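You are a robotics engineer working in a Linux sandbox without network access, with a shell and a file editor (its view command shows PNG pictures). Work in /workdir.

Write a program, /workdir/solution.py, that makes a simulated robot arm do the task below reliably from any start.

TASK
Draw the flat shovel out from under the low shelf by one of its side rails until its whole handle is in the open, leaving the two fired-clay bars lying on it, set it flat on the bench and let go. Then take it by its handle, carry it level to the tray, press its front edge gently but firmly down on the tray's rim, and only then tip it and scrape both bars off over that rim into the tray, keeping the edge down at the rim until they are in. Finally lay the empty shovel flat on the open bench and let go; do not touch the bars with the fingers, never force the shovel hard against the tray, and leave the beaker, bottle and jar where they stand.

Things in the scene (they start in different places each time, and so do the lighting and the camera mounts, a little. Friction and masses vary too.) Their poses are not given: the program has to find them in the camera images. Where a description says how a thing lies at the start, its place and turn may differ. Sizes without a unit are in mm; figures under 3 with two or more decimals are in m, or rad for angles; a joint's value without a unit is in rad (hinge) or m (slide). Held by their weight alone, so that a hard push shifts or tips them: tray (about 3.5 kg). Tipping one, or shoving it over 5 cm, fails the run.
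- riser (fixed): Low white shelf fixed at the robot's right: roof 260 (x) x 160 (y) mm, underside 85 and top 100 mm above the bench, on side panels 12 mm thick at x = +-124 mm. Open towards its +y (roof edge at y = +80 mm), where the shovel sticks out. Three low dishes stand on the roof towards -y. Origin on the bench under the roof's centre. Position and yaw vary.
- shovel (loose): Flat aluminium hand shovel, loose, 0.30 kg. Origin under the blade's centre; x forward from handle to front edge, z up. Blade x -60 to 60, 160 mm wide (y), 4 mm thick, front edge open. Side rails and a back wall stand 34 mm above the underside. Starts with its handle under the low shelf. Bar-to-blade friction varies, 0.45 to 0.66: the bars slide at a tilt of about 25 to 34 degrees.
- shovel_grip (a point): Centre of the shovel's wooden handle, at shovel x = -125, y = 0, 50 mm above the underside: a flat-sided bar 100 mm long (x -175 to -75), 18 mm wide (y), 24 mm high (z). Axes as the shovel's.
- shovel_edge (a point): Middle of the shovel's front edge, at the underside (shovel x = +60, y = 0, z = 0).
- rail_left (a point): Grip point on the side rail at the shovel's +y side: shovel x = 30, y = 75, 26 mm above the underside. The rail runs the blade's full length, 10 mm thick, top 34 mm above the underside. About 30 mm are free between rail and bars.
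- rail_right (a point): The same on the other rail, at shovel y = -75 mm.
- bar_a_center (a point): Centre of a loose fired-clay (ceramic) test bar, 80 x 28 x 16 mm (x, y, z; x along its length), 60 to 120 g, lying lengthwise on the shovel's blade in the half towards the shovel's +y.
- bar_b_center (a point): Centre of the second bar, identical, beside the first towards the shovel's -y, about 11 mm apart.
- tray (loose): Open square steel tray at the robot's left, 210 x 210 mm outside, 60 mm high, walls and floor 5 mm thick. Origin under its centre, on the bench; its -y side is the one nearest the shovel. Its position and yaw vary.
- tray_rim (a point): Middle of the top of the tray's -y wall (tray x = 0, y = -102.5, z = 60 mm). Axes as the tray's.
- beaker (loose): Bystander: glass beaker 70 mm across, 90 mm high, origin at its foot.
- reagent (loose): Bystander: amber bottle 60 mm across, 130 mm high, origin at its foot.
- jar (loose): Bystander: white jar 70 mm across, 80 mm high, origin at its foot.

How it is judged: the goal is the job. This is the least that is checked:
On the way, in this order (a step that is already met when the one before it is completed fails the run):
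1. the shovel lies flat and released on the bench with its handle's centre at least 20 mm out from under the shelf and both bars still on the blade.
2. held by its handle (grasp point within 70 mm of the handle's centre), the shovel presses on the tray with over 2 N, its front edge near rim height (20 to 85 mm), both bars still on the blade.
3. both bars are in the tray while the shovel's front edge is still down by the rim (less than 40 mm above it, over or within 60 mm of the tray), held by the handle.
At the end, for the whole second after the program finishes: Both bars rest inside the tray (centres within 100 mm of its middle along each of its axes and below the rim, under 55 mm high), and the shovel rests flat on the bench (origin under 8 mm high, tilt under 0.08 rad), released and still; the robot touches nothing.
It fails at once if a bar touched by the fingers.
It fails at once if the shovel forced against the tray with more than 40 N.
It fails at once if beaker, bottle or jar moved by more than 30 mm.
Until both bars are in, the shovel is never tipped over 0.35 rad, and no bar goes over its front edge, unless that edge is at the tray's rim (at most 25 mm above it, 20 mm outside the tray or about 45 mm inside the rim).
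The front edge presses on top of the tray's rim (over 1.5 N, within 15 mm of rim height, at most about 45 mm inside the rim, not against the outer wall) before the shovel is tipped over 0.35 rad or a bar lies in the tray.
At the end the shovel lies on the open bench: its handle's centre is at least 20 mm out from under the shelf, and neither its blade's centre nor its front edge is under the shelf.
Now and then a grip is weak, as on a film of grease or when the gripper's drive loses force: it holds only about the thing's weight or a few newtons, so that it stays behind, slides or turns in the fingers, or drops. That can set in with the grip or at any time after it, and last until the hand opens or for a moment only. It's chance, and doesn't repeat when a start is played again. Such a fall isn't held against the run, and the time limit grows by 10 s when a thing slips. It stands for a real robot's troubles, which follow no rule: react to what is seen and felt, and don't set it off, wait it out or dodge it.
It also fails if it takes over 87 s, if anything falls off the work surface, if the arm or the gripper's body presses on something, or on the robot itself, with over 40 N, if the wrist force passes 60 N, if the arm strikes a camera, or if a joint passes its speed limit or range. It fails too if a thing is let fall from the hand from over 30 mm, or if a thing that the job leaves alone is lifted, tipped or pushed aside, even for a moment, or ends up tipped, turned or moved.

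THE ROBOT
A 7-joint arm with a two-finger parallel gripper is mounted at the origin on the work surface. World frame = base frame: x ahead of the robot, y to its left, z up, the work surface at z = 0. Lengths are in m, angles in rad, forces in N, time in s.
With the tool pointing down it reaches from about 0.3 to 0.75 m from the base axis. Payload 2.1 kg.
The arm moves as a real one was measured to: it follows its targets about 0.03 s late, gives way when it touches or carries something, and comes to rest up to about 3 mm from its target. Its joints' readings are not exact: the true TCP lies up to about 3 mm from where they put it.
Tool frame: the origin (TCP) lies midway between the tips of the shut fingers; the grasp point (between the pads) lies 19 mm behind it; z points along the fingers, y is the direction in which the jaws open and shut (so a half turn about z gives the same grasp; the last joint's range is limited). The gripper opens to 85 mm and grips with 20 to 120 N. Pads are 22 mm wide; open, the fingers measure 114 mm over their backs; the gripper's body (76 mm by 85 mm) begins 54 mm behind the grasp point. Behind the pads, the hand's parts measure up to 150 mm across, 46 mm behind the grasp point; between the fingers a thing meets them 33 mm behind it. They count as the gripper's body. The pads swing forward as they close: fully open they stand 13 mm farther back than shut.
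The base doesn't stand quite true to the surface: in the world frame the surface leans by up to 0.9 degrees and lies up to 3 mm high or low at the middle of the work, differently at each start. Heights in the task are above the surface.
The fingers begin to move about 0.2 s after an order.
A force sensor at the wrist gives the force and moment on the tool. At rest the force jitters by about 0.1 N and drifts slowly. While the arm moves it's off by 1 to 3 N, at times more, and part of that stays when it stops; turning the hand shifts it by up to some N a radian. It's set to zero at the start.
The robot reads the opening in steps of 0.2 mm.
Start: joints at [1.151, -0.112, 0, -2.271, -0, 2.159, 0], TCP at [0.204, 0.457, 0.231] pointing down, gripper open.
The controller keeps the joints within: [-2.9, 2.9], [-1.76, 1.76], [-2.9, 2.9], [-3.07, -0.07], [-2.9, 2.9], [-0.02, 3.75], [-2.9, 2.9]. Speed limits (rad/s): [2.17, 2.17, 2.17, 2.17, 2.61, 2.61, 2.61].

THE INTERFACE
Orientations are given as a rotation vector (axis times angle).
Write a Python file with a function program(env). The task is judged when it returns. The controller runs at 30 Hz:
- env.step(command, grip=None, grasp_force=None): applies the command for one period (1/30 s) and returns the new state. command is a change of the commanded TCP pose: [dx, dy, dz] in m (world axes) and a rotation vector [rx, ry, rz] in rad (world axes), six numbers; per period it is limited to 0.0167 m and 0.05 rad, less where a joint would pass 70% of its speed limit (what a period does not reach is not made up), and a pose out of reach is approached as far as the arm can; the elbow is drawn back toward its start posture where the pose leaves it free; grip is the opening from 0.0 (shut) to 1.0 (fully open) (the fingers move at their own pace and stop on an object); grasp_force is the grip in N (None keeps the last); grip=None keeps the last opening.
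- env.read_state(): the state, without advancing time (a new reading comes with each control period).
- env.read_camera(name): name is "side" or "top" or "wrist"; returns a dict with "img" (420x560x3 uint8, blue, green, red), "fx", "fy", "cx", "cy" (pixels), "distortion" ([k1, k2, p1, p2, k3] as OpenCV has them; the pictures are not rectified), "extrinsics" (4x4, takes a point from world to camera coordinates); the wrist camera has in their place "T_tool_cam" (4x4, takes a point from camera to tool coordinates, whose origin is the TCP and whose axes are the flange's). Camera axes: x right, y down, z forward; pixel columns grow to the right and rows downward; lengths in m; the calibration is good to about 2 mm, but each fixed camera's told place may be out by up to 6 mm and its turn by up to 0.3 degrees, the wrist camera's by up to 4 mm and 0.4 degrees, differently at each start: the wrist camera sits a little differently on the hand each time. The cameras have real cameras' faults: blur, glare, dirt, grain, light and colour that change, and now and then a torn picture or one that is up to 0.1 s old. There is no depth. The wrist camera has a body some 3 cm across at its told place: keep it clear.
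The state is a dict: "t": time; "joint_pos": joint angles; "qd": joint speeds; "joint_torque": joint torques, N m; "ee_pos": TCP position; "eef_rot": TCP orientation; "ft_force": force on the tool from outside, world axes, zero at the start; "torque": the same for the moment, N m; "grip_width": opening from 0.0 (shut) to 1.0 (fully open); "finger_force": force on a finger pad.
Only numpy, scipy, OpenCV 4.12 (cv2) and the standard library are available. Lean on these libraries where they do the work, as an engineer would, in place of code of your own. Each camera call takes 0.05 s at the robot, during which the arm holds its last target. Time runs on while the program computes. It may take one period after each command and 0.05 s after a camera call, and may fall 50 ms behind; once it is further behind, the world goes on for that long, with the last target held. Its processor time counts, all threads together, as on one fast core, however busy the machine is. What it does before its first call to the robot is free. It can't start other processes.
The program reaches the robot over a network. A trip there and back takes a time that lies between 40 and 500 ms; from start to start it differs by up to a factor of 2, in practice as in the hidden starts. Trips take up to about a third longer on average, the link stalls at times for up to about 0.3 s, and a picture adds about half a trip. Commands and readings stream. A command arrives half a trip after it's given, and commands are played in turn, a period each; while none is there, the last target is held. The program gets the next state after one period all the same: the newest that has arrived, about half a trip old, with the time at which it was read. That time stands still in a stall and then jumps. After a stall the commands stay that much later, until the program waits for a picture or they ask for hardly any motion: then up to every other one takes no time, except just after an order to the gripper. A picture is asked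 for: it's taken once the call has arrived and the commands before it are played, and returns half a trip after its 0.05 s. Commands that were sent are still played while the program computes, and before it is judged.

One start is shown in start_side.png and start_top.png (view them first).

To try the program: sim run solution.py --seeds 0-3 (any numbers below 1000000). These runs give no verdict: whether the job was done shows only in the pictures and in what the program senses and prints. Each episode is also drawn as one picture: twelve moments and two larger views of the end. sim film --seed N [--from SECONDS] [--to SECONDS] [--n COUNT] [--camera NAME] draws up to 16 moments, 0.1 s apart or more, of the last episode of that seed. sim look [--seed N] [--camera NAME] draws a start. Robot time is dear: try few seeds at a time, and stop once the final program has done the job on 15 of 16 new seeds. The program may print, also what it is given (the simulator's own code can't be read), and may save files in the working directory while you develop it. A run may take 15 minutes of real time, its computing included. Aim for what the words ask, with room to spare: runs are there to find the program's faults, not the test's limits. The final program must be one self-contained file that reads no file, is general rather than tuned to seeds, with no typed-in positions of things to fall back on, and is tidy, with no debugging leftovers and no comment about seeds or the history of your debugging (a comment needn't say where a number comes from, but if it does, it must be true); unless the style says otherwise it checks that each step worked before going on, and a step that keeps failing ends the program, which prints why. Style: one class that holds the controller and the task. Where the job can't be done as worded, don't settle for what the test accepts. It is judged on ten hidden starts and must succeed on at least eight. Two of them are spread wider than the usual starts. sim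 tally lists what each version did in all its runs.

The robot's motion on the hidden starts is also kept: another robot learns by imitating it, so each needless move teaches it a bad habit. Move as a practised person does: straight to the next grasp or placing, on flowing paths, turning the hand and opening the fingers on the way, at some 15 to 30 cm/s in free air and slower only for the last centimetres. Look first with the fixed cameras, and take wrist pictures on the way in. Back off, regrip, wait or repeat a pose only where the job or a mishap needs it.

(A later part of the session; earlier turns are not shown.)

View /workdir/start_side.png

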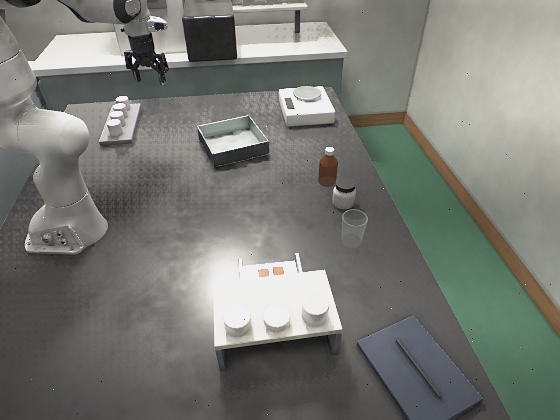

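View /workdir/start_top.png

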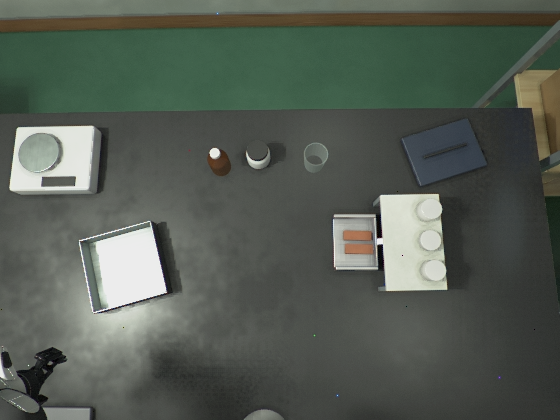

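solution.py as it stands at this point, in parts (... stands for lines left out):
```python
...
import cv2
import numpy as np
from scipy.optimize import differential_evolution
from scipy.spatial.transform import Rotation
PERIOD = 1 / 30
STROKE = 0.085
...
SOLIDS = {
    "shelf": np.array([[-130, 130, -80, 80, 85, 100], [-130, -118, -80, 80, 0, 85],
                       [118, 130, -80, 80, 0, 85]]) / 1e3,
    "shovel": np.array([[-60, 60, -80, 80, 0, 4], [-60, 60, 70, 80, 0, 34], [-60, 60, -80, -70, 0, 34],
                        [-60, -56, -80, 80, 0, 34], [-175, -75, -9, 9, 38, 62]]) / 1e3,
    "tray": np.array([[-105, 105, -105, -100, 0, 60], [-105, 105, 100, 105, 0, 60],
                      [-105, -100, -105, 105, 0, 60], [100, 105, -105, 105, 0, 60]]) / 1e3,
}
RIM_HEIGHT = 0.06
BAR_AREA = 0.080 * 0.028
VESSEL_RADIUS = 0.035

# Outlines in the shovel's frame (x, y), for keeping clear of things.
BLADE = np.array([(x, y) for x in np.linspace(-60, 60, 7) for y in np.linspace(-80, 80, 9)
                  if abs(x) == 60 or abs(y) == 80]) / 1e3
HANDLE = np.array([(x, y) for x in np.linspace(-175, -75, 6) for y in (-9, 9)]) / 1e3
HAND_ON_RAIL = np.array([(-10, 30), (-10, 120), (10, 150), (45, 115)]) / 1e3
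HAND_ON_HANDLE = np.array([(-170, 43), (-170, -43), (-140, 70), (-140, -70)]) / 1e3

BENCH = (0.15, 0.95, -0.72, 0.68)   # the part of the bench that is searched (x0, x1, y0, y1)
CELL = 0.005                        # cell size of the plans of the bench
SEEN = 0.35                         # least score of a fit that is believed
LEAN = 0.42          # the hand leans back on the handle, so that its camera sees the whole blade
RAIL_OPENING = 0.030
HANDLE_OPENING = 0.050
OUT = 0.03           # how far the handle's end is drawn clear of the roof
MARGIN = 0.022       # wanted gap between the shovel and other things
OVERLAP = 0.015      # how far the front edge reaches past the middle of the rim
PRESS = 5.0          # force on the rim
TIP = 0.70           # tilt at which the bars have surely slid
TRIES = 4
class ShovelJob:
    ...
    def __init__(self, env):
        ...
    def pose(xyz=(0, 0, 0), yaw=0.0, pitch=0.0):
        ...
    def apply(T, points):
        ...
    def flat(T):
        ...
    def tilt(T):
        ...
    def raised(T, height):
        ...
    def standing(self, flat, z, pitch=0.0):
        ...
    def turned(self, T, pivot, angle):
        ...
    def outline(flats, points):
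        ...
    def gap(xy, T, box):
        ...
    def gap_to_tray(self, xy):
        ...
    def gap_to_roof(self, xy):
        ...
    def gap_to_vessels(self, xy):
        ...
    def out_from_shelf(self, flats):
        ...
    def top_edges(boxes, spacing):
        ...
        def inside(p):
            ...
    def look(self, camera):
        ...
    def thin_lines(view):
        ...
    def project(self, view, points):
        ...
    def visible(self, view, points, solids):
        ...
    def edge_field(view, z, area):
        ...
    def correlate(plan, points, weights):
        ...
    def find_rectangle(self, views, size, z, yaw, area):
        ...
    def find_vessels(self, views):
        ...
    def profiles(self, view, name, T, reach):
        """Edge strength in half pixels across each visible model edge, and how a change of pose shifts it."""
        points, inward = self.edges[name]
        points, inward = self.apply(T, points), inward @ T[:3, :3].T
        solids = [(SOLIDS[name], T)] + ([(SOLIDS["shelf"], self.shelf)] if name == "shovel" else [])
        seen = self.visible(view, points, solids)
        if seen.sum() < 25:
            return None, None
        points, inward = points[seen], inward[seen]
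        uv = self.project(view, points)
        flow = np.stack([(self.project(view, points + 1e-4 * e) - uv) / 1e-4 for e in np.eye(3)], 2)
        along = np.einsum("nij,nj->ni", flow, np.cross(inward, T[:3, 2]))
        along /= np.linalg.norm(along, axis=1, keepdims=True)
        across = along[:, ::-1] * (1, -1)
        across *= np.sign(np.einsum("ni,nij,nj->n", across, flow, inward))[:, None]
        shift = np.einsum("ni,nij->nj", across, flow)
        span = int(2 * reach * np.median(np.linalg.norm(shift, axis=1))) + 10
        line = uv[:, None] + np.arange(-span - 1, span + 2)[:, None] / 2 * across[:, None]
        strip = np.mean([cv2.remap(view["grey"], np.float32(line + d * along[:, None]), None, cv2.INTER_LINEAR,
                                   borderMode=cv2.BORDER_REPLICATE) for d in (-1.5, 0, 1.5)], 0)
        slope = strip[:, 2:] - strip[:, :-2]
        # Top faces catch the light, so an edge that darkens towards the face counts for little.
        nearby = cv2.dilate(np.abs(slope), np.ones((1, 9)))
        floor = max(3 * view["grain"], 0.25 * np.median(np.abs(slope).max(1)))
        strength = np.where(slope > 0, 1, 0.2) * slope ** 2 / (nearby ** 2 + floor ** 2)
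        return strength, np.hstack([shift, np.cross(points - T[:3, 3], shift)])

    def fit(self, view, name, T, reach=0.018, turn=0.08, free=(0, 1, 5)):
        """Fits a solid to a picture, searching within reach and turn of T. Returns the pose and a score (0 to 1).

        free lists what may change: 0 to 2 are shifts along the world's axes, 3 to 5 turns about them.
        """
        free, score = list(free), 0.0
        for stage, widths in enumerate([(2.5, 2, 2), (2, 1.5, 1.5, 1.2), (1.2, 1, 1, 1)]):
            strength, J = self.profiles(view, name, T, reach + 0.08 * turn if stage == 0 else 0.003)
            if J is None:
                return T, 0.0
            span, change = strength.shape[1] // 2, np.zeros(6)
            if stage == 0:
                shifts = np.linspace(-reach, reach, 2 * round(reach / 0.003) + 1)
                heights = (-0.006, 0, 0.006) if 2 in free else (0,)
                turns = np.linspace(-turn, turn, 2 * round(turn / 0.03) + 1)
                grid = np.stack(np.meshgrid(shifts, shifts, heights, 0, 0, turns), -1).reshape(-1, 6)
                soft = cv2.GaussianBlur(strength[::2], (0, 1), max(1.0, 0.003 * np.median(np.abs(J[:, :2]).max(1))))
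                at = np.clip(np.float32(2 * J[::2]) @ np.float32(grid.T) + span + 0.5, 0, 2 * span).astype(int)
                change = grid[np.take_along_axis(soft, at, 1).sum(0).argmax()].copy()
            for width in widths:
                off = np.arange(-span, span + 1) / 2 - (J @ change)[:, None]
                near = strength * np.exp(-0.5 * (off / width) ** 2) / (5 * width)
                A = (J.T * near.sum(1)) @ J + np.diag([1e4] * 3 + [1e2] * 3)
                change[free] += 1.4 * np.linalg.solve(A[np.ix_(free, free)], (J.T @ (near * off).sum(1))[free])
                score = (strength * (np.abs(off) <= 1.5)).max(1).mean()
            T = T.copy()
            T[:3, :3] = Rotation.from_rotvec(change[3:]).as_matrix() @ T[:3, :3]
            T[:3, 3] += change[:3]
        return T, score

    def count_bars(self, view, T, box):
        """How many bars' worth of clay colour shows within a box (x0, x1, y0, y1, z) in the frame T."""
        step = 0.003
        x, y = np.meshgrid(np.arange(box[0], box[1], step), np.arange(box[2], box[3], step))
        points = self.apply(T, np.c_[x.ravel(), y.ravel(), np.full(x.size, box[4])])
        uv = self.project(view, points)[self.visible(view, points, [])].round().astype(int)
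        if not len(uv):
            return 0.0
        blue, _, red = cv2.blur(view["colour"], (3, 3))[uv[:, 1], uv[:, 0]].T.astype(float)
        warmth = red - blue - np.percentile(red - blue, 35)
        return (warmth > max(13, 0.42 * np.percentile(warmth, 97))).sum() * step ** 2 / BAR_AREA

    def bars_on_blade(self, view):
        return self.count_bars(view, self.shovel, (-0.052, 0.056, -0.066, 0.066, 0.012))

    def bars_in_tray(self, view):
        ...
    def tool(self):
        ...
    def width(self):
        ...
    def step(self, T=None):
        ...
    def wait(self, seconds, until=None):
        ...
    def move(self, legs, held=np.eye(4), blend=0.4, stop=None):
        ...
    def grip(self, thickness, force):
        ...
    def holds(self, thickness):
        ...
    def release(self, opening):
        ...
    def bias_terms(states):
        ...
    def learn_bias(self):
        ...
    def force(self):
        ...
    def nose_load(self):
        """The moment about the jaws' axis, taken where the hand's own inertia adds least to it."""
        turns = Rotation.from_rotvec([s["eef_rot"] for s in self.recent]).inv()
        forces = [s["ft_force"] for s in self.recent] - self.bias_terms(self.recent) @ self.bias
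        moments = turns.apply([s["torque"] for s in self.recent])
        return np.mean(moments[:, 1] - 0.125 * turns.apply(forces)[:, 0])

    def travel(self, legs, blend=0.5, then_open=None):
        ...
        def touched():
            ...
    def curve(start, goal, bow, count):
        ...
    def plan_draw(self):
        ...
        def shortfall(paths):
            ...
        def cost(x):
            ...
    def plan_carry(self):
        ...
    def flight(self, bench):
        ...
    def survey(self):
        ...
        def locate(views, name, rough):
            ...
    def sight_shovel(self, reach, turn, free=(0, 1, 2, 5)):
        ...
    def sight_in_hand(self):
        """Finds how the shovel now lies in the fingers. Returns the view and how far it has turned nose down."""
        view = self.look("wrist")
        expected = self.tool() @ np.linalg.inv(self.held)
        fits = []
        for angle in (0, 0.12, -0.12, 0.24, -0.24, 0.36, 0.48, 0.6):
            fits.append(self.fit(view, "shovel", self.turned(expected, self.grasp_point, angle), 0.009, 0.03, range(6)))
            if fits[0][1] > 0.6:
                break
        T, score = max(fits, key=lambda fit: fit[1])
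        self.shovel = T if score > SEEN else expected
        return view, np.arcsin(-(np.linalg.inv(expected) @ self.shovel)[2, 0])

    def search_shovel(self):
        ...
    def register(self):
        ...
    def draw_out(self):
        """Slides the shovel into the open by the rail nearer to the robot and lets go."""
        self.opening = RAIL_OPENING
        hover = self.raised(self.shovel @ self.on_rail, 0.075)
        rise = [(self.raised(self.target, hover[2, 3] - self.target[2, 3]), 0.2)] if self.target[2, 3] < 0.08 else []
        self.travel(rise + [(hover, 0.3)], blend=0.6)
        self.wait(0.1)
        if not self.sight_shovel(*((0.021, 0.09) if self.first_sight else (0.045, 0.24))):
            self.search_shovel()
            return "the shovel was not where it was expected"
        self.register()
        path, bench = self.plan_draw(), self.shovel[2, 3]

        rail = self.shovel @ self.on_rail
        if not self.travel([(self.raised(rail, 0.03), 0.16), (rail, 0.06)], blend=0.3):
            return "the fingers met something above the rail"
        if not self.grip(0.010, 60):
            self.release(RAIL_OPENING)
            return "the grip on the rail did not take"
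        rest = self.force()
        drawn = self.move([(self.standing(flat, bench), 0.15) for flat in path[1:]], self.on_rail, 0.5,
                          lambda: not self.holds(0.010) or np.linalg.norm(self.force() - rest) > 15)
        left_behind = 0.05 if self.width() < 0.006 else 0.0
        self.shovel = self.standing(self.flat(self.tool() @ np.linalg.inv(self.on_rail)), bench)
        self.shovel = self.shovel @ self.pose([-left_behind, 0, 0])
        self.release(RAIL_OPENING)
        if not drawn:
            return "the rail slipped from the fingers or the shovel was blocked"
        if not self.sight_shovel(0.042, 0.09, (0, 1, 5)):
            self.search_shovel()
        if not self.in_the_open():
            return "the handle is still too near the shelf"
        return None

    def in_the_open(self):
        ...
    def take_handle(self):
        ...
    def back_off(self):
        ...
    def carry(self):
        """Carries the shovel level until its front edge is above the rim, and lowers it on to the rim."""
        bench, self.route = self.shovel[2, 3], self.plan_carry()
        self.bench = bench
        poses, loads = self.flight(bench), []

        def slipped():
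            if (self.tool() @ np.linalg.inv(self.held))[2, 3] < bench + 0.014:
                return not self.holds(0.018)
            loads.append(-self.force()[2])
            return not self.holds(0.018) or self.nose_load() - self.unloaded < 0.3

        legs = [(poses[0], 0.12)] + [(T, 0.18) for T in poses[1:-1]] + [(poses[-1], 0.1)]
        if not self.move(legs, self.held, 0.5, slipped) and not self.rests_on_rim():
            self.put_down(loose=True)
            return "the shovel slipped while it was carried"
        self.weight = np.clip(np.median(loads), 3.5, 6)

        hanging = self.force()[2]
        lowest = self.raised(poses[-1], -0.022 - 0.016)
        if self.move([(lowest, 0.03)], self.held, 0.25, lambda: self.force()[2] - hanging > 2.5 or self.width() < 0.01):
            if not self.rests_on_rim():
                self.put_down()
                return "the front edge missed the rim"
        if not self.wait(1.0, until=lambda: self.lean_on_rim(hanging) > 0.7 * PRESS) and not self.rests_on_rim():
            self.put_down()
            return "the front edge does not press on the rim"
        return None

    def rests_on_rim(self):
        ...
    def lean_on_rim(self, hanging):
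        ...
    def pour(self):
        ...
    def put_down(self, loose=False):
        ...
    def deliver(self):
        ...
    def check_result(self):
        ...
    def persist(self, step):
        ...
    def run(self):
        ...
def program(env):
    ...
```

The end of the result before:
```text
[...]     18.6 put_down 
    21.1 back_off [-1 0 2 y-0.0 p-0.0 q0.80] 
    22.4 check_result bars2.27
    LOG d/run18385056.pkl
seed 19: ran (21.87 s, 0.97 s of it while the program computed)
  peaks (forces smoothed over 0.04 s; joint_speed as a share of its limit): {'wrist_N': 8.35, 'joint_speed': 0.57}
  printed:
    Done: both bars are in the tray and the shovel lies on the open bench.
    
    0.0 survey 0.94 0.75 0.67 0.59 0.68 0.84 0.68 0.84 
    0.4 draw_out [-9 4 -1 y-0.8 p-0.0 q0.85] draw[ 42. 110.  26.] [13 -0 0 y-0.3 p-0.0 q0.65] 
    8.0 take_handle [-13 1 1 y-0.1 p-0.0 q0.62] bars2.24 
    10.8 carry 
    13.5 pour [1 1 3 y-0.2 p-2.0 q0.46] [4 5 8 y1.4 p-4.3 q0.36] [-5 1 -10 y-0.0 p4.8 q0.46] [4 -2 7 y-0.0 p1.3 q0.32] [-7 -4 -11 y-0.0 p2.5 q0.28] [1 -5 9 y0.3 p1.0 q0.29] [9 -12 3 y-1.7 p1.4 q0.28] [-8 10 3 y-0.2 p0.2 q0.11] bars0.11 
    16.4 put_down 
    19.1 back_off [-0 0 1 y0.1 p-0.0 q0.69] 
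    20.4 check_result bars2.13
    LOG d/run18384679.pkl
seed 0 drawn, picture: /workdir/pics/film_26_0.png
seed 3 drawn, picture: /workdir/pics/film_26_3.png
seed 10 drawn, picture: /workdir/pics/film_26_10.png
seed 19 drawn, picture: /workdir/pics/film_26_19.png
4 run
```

```bash
cd /workdir; python3 show.py d/run18384679.pkl; cp pics/shots.png pics/s1.png; cp pics/plot.png pics/p1.png;  python3 show.py d/run18389904.pkl; cp pics/shots.png pics/s2.png; python3 show.py d/run18385056.pkl; python3 -c "
import cv2,numpy as np
cv2.imwrite('pics/z.png',np.vstack([cv2.imread('pics/%s.png'%n) for n in ['s1','s2','shots']]))"
```

View /workdir/pics/z.png

View /workdir/pics/p1.png

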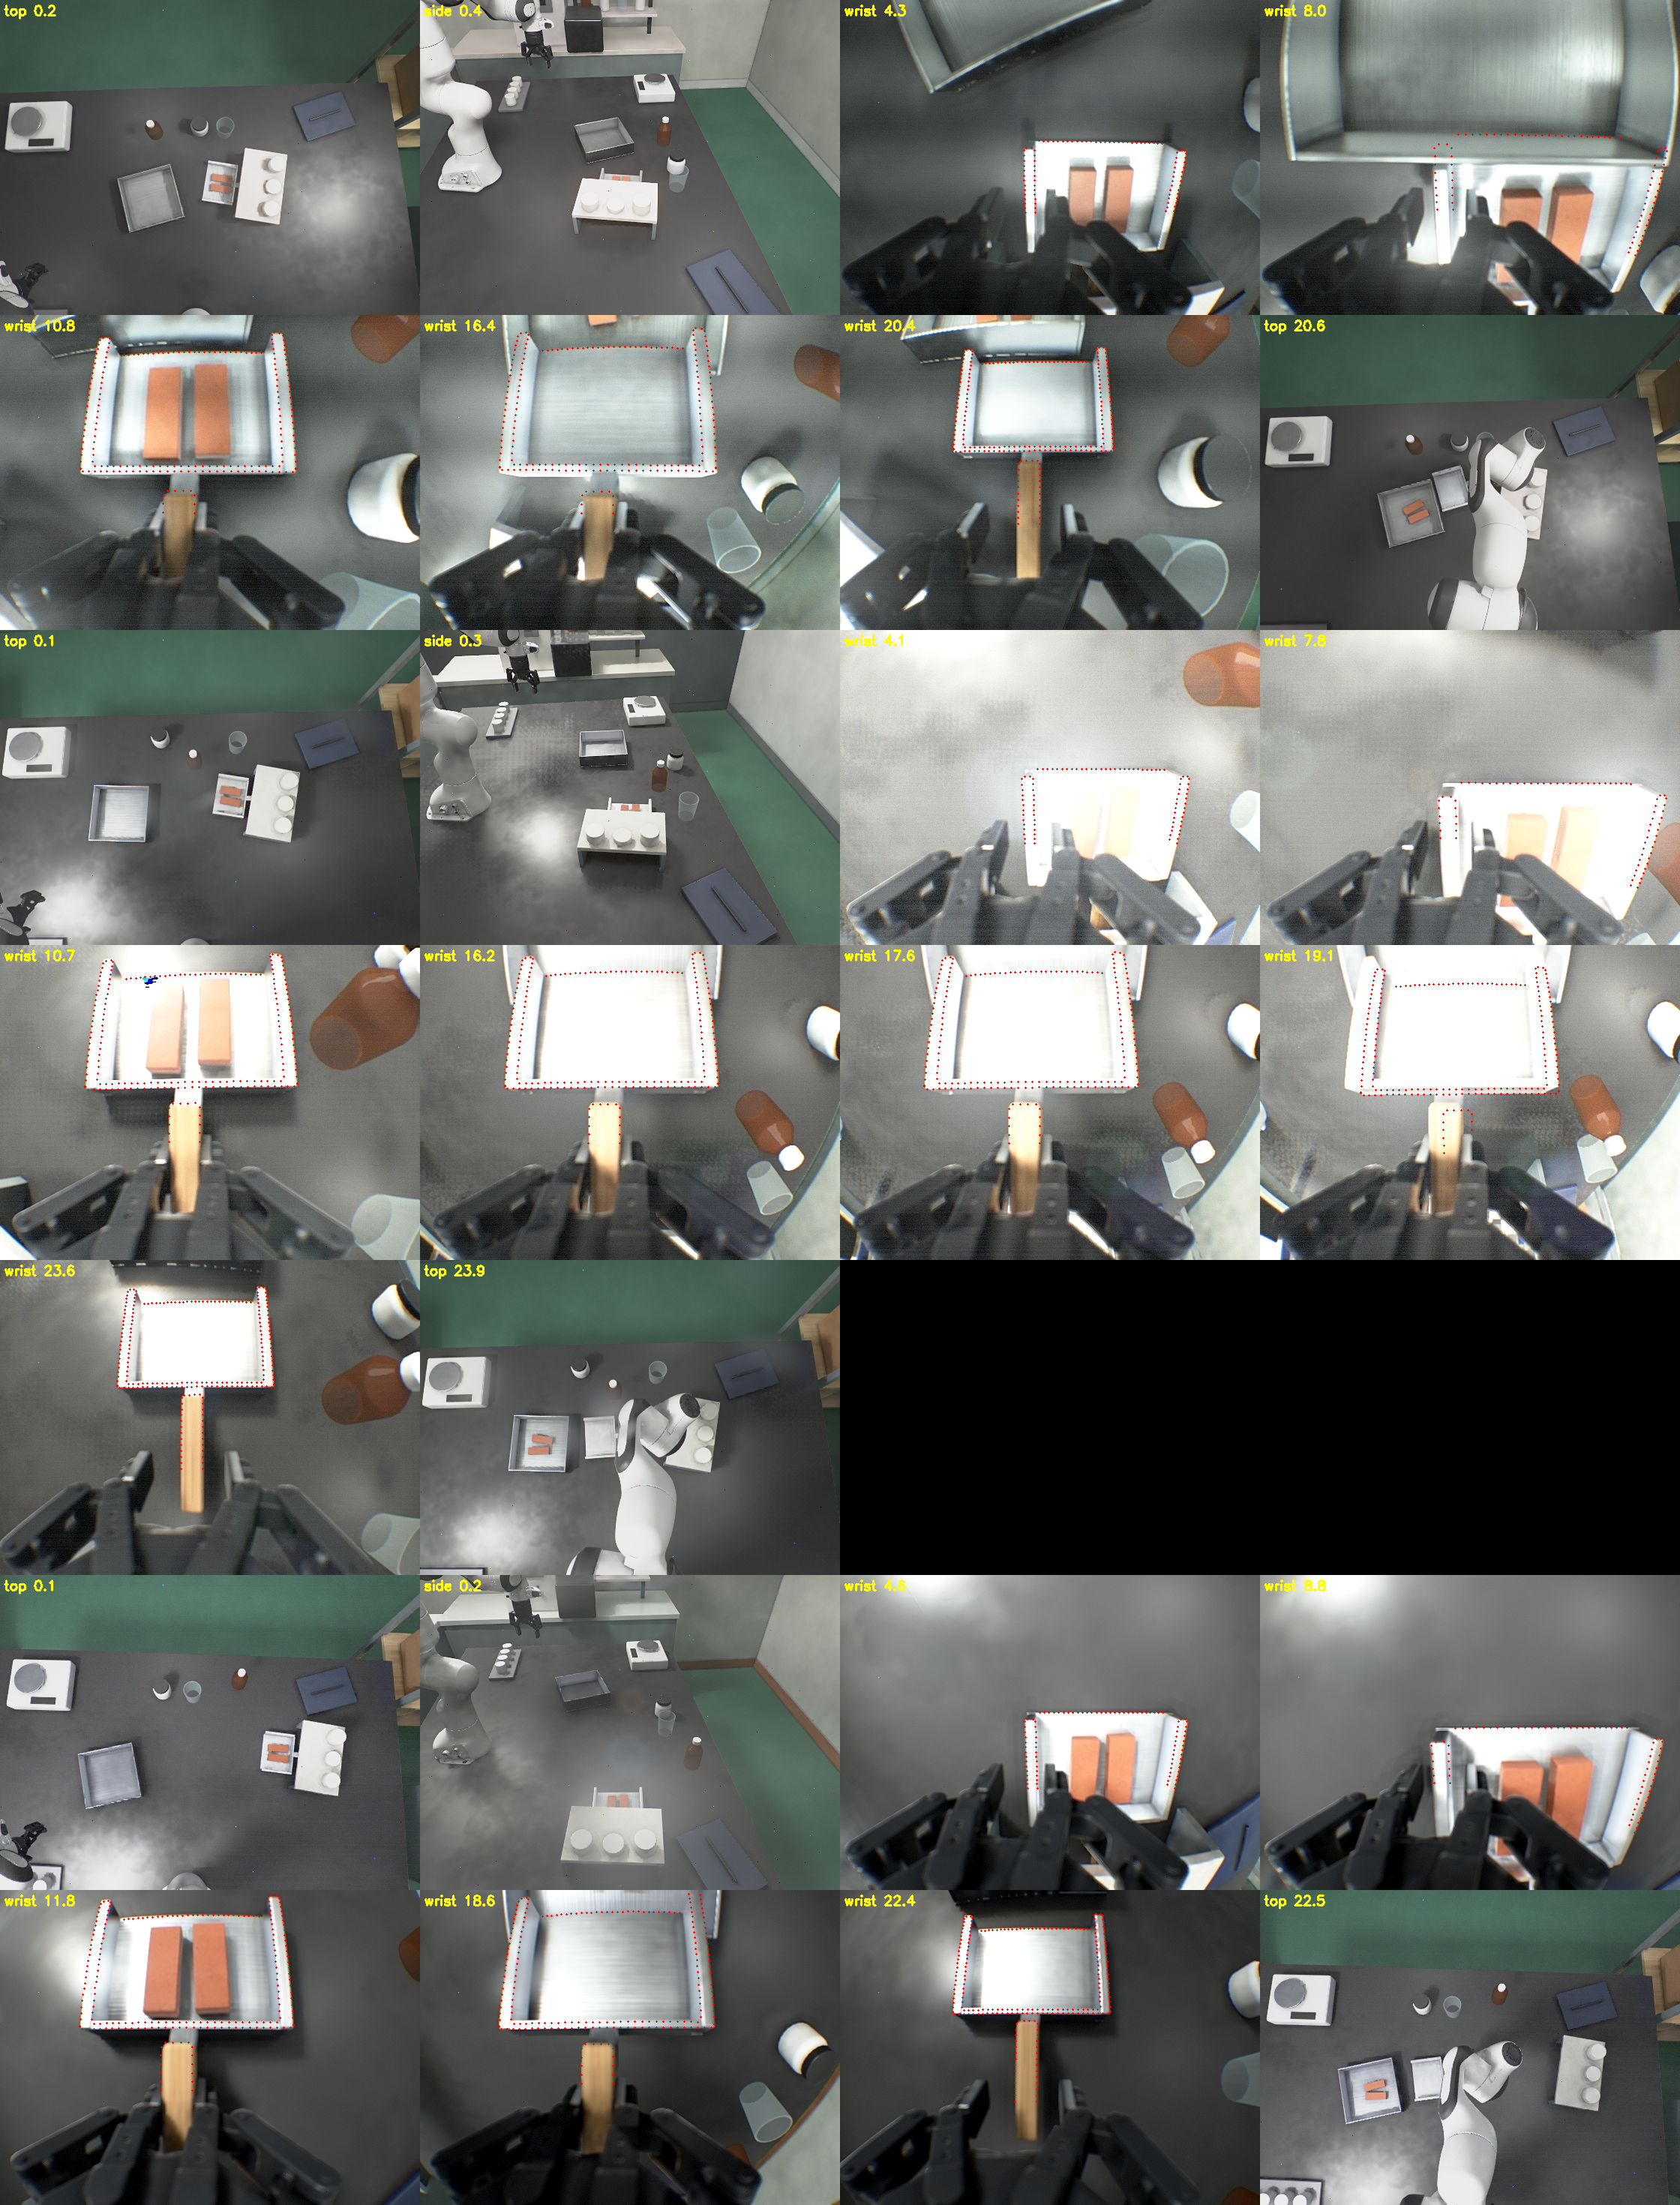

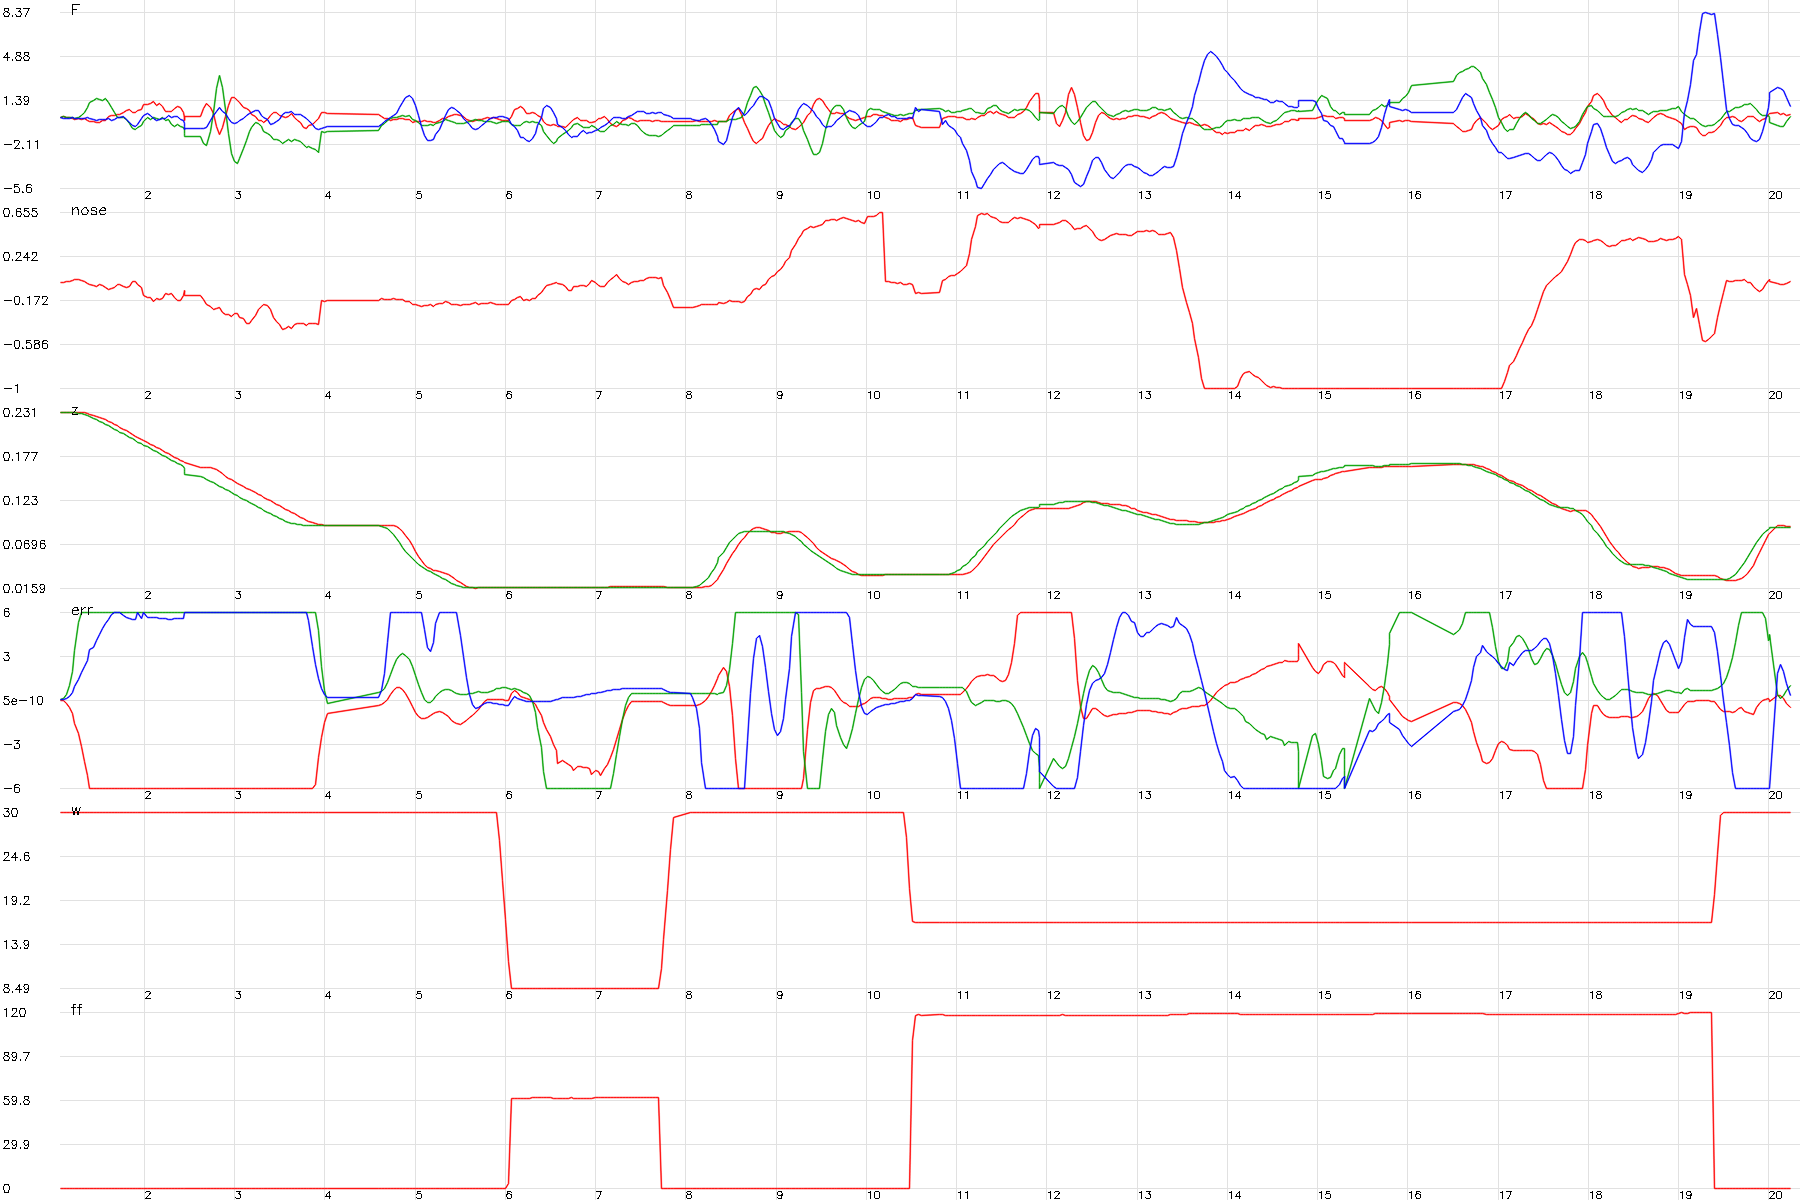

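```bash
cd /workdir; python3 - <<'E'
s=open('solution.py').read()
def R(a,b):
    global s
    assert s.count(a)==1,a
    s=s.replace(a,b)
R('''        solids = [(SOLIDS[name], T)] + ([(SOLIDS["shelf"], self.shelf)] if name == "shovel" else [])
''','''        solids = [(SOLIDS[name], T)]
        if name == "shovel":
            solids += [(SOLIDS["shelf"], self.shelf), (SOLIDS["tray"], self.tray)]
''')
R("change = grid[np.take_along_axis(soft, at, 1).sum(0).argmax()].copy()","""match = np.take_along_axis(soft, at, 1).mean(0) - 1.0 * np.linalg.norm(grid[:, :3], axis=1)
                change = grid[match.argmax()].copy()""")
R("- 1.0 * np","- np")
R("self.visible(view, points, [])]","self.visible(view, points, [(SOLIDS[\"shovel\"], self.shovel)])]")
R("(-0.052, 0.056, -0.066, 0.066, 0.012)","(-0.048, 0.056, -0.062, 0.062, 0.012)")
R("return np.mean(moments[:, 1] - 0.125 * turns.apply(forces)[:, 0])","return np.mean(moments[:, 1] - 0.125 * turns.apply(forces)[:, 0] + HAND_MOMENT * turns.apply([0, 0, 1])[:, 0])")
R('''"""The moment about the jaws' axis, taken where the hand's own inertia adds least to it."""''','''"""The load's moment about the jaws' axis, taken where the hand's own inertia adds least to it."""''')
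R("VESSEL_RADIUS = 0.035\n","VESSEL_RADIUS = 0.035\nHAND_MOMENT = 1.7    # the hand's weight times its lever at the wrist sensor, N m\n")
R('''            fits.append(self.fit(view, "shovel", self.turned(expected, self.grasp_point, angle), 0.009, 0.03, range(6)))
            if fits[0][1] > 0.6:
                break
        T, score = max(fits, key=lambda fit: fit[1])
''','''            T, score = self.fit(view, "shovel", self.turned(expected, self.grasp_point, angle), 0.006, 0.02, range(6))
            fits.append((T, score + (0.08 if angle == 0 else 0)))
            if fits[0][1] > 0.65:
                break
        T, score = max(fits, key=lambda fit: fit[1])
''')
R("self.flat(self.tool() @ np.linalg.inv(self.on_rail)), bench)","self.flat((self.target if drawn else self.tool()) @ np.linalg.inv(self.on_rail)), bench)")
R("(lowest, 0.03)","(lowest, 0.025)")
R("< 0.15:","< 0.25:")
open('solution.py','w').write(s)
E
python3 - <<'E'
import pickle,numpy as np
from scipy.spatial.transform import Rotation
r=pickle.load(open('/workdir/d/run18384679.pkl','rb'))['rows']
for x in r[240:300:12]: print(x[6],Rotation.from_rotvec(x[0]['eef_rot']).inv().apply([0,0,1]))
E
```

```text
0.6038034159444343 [-0.4052167   0.00524927 -0.91420559]
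0.651250195829842 [-4.07735596e-01  3.77201175e-04 -9.13099962e-01]
-0.1136388833149129 [-4.08075307e-01 -6.69156014e-04 -9.12948025e-01]
0.1550699491888704 [-0.4059308  -0.00108646 -0.91390317]
0.5576864769107489 [-0.40331725 -0.00193369 -0.91505817]
```

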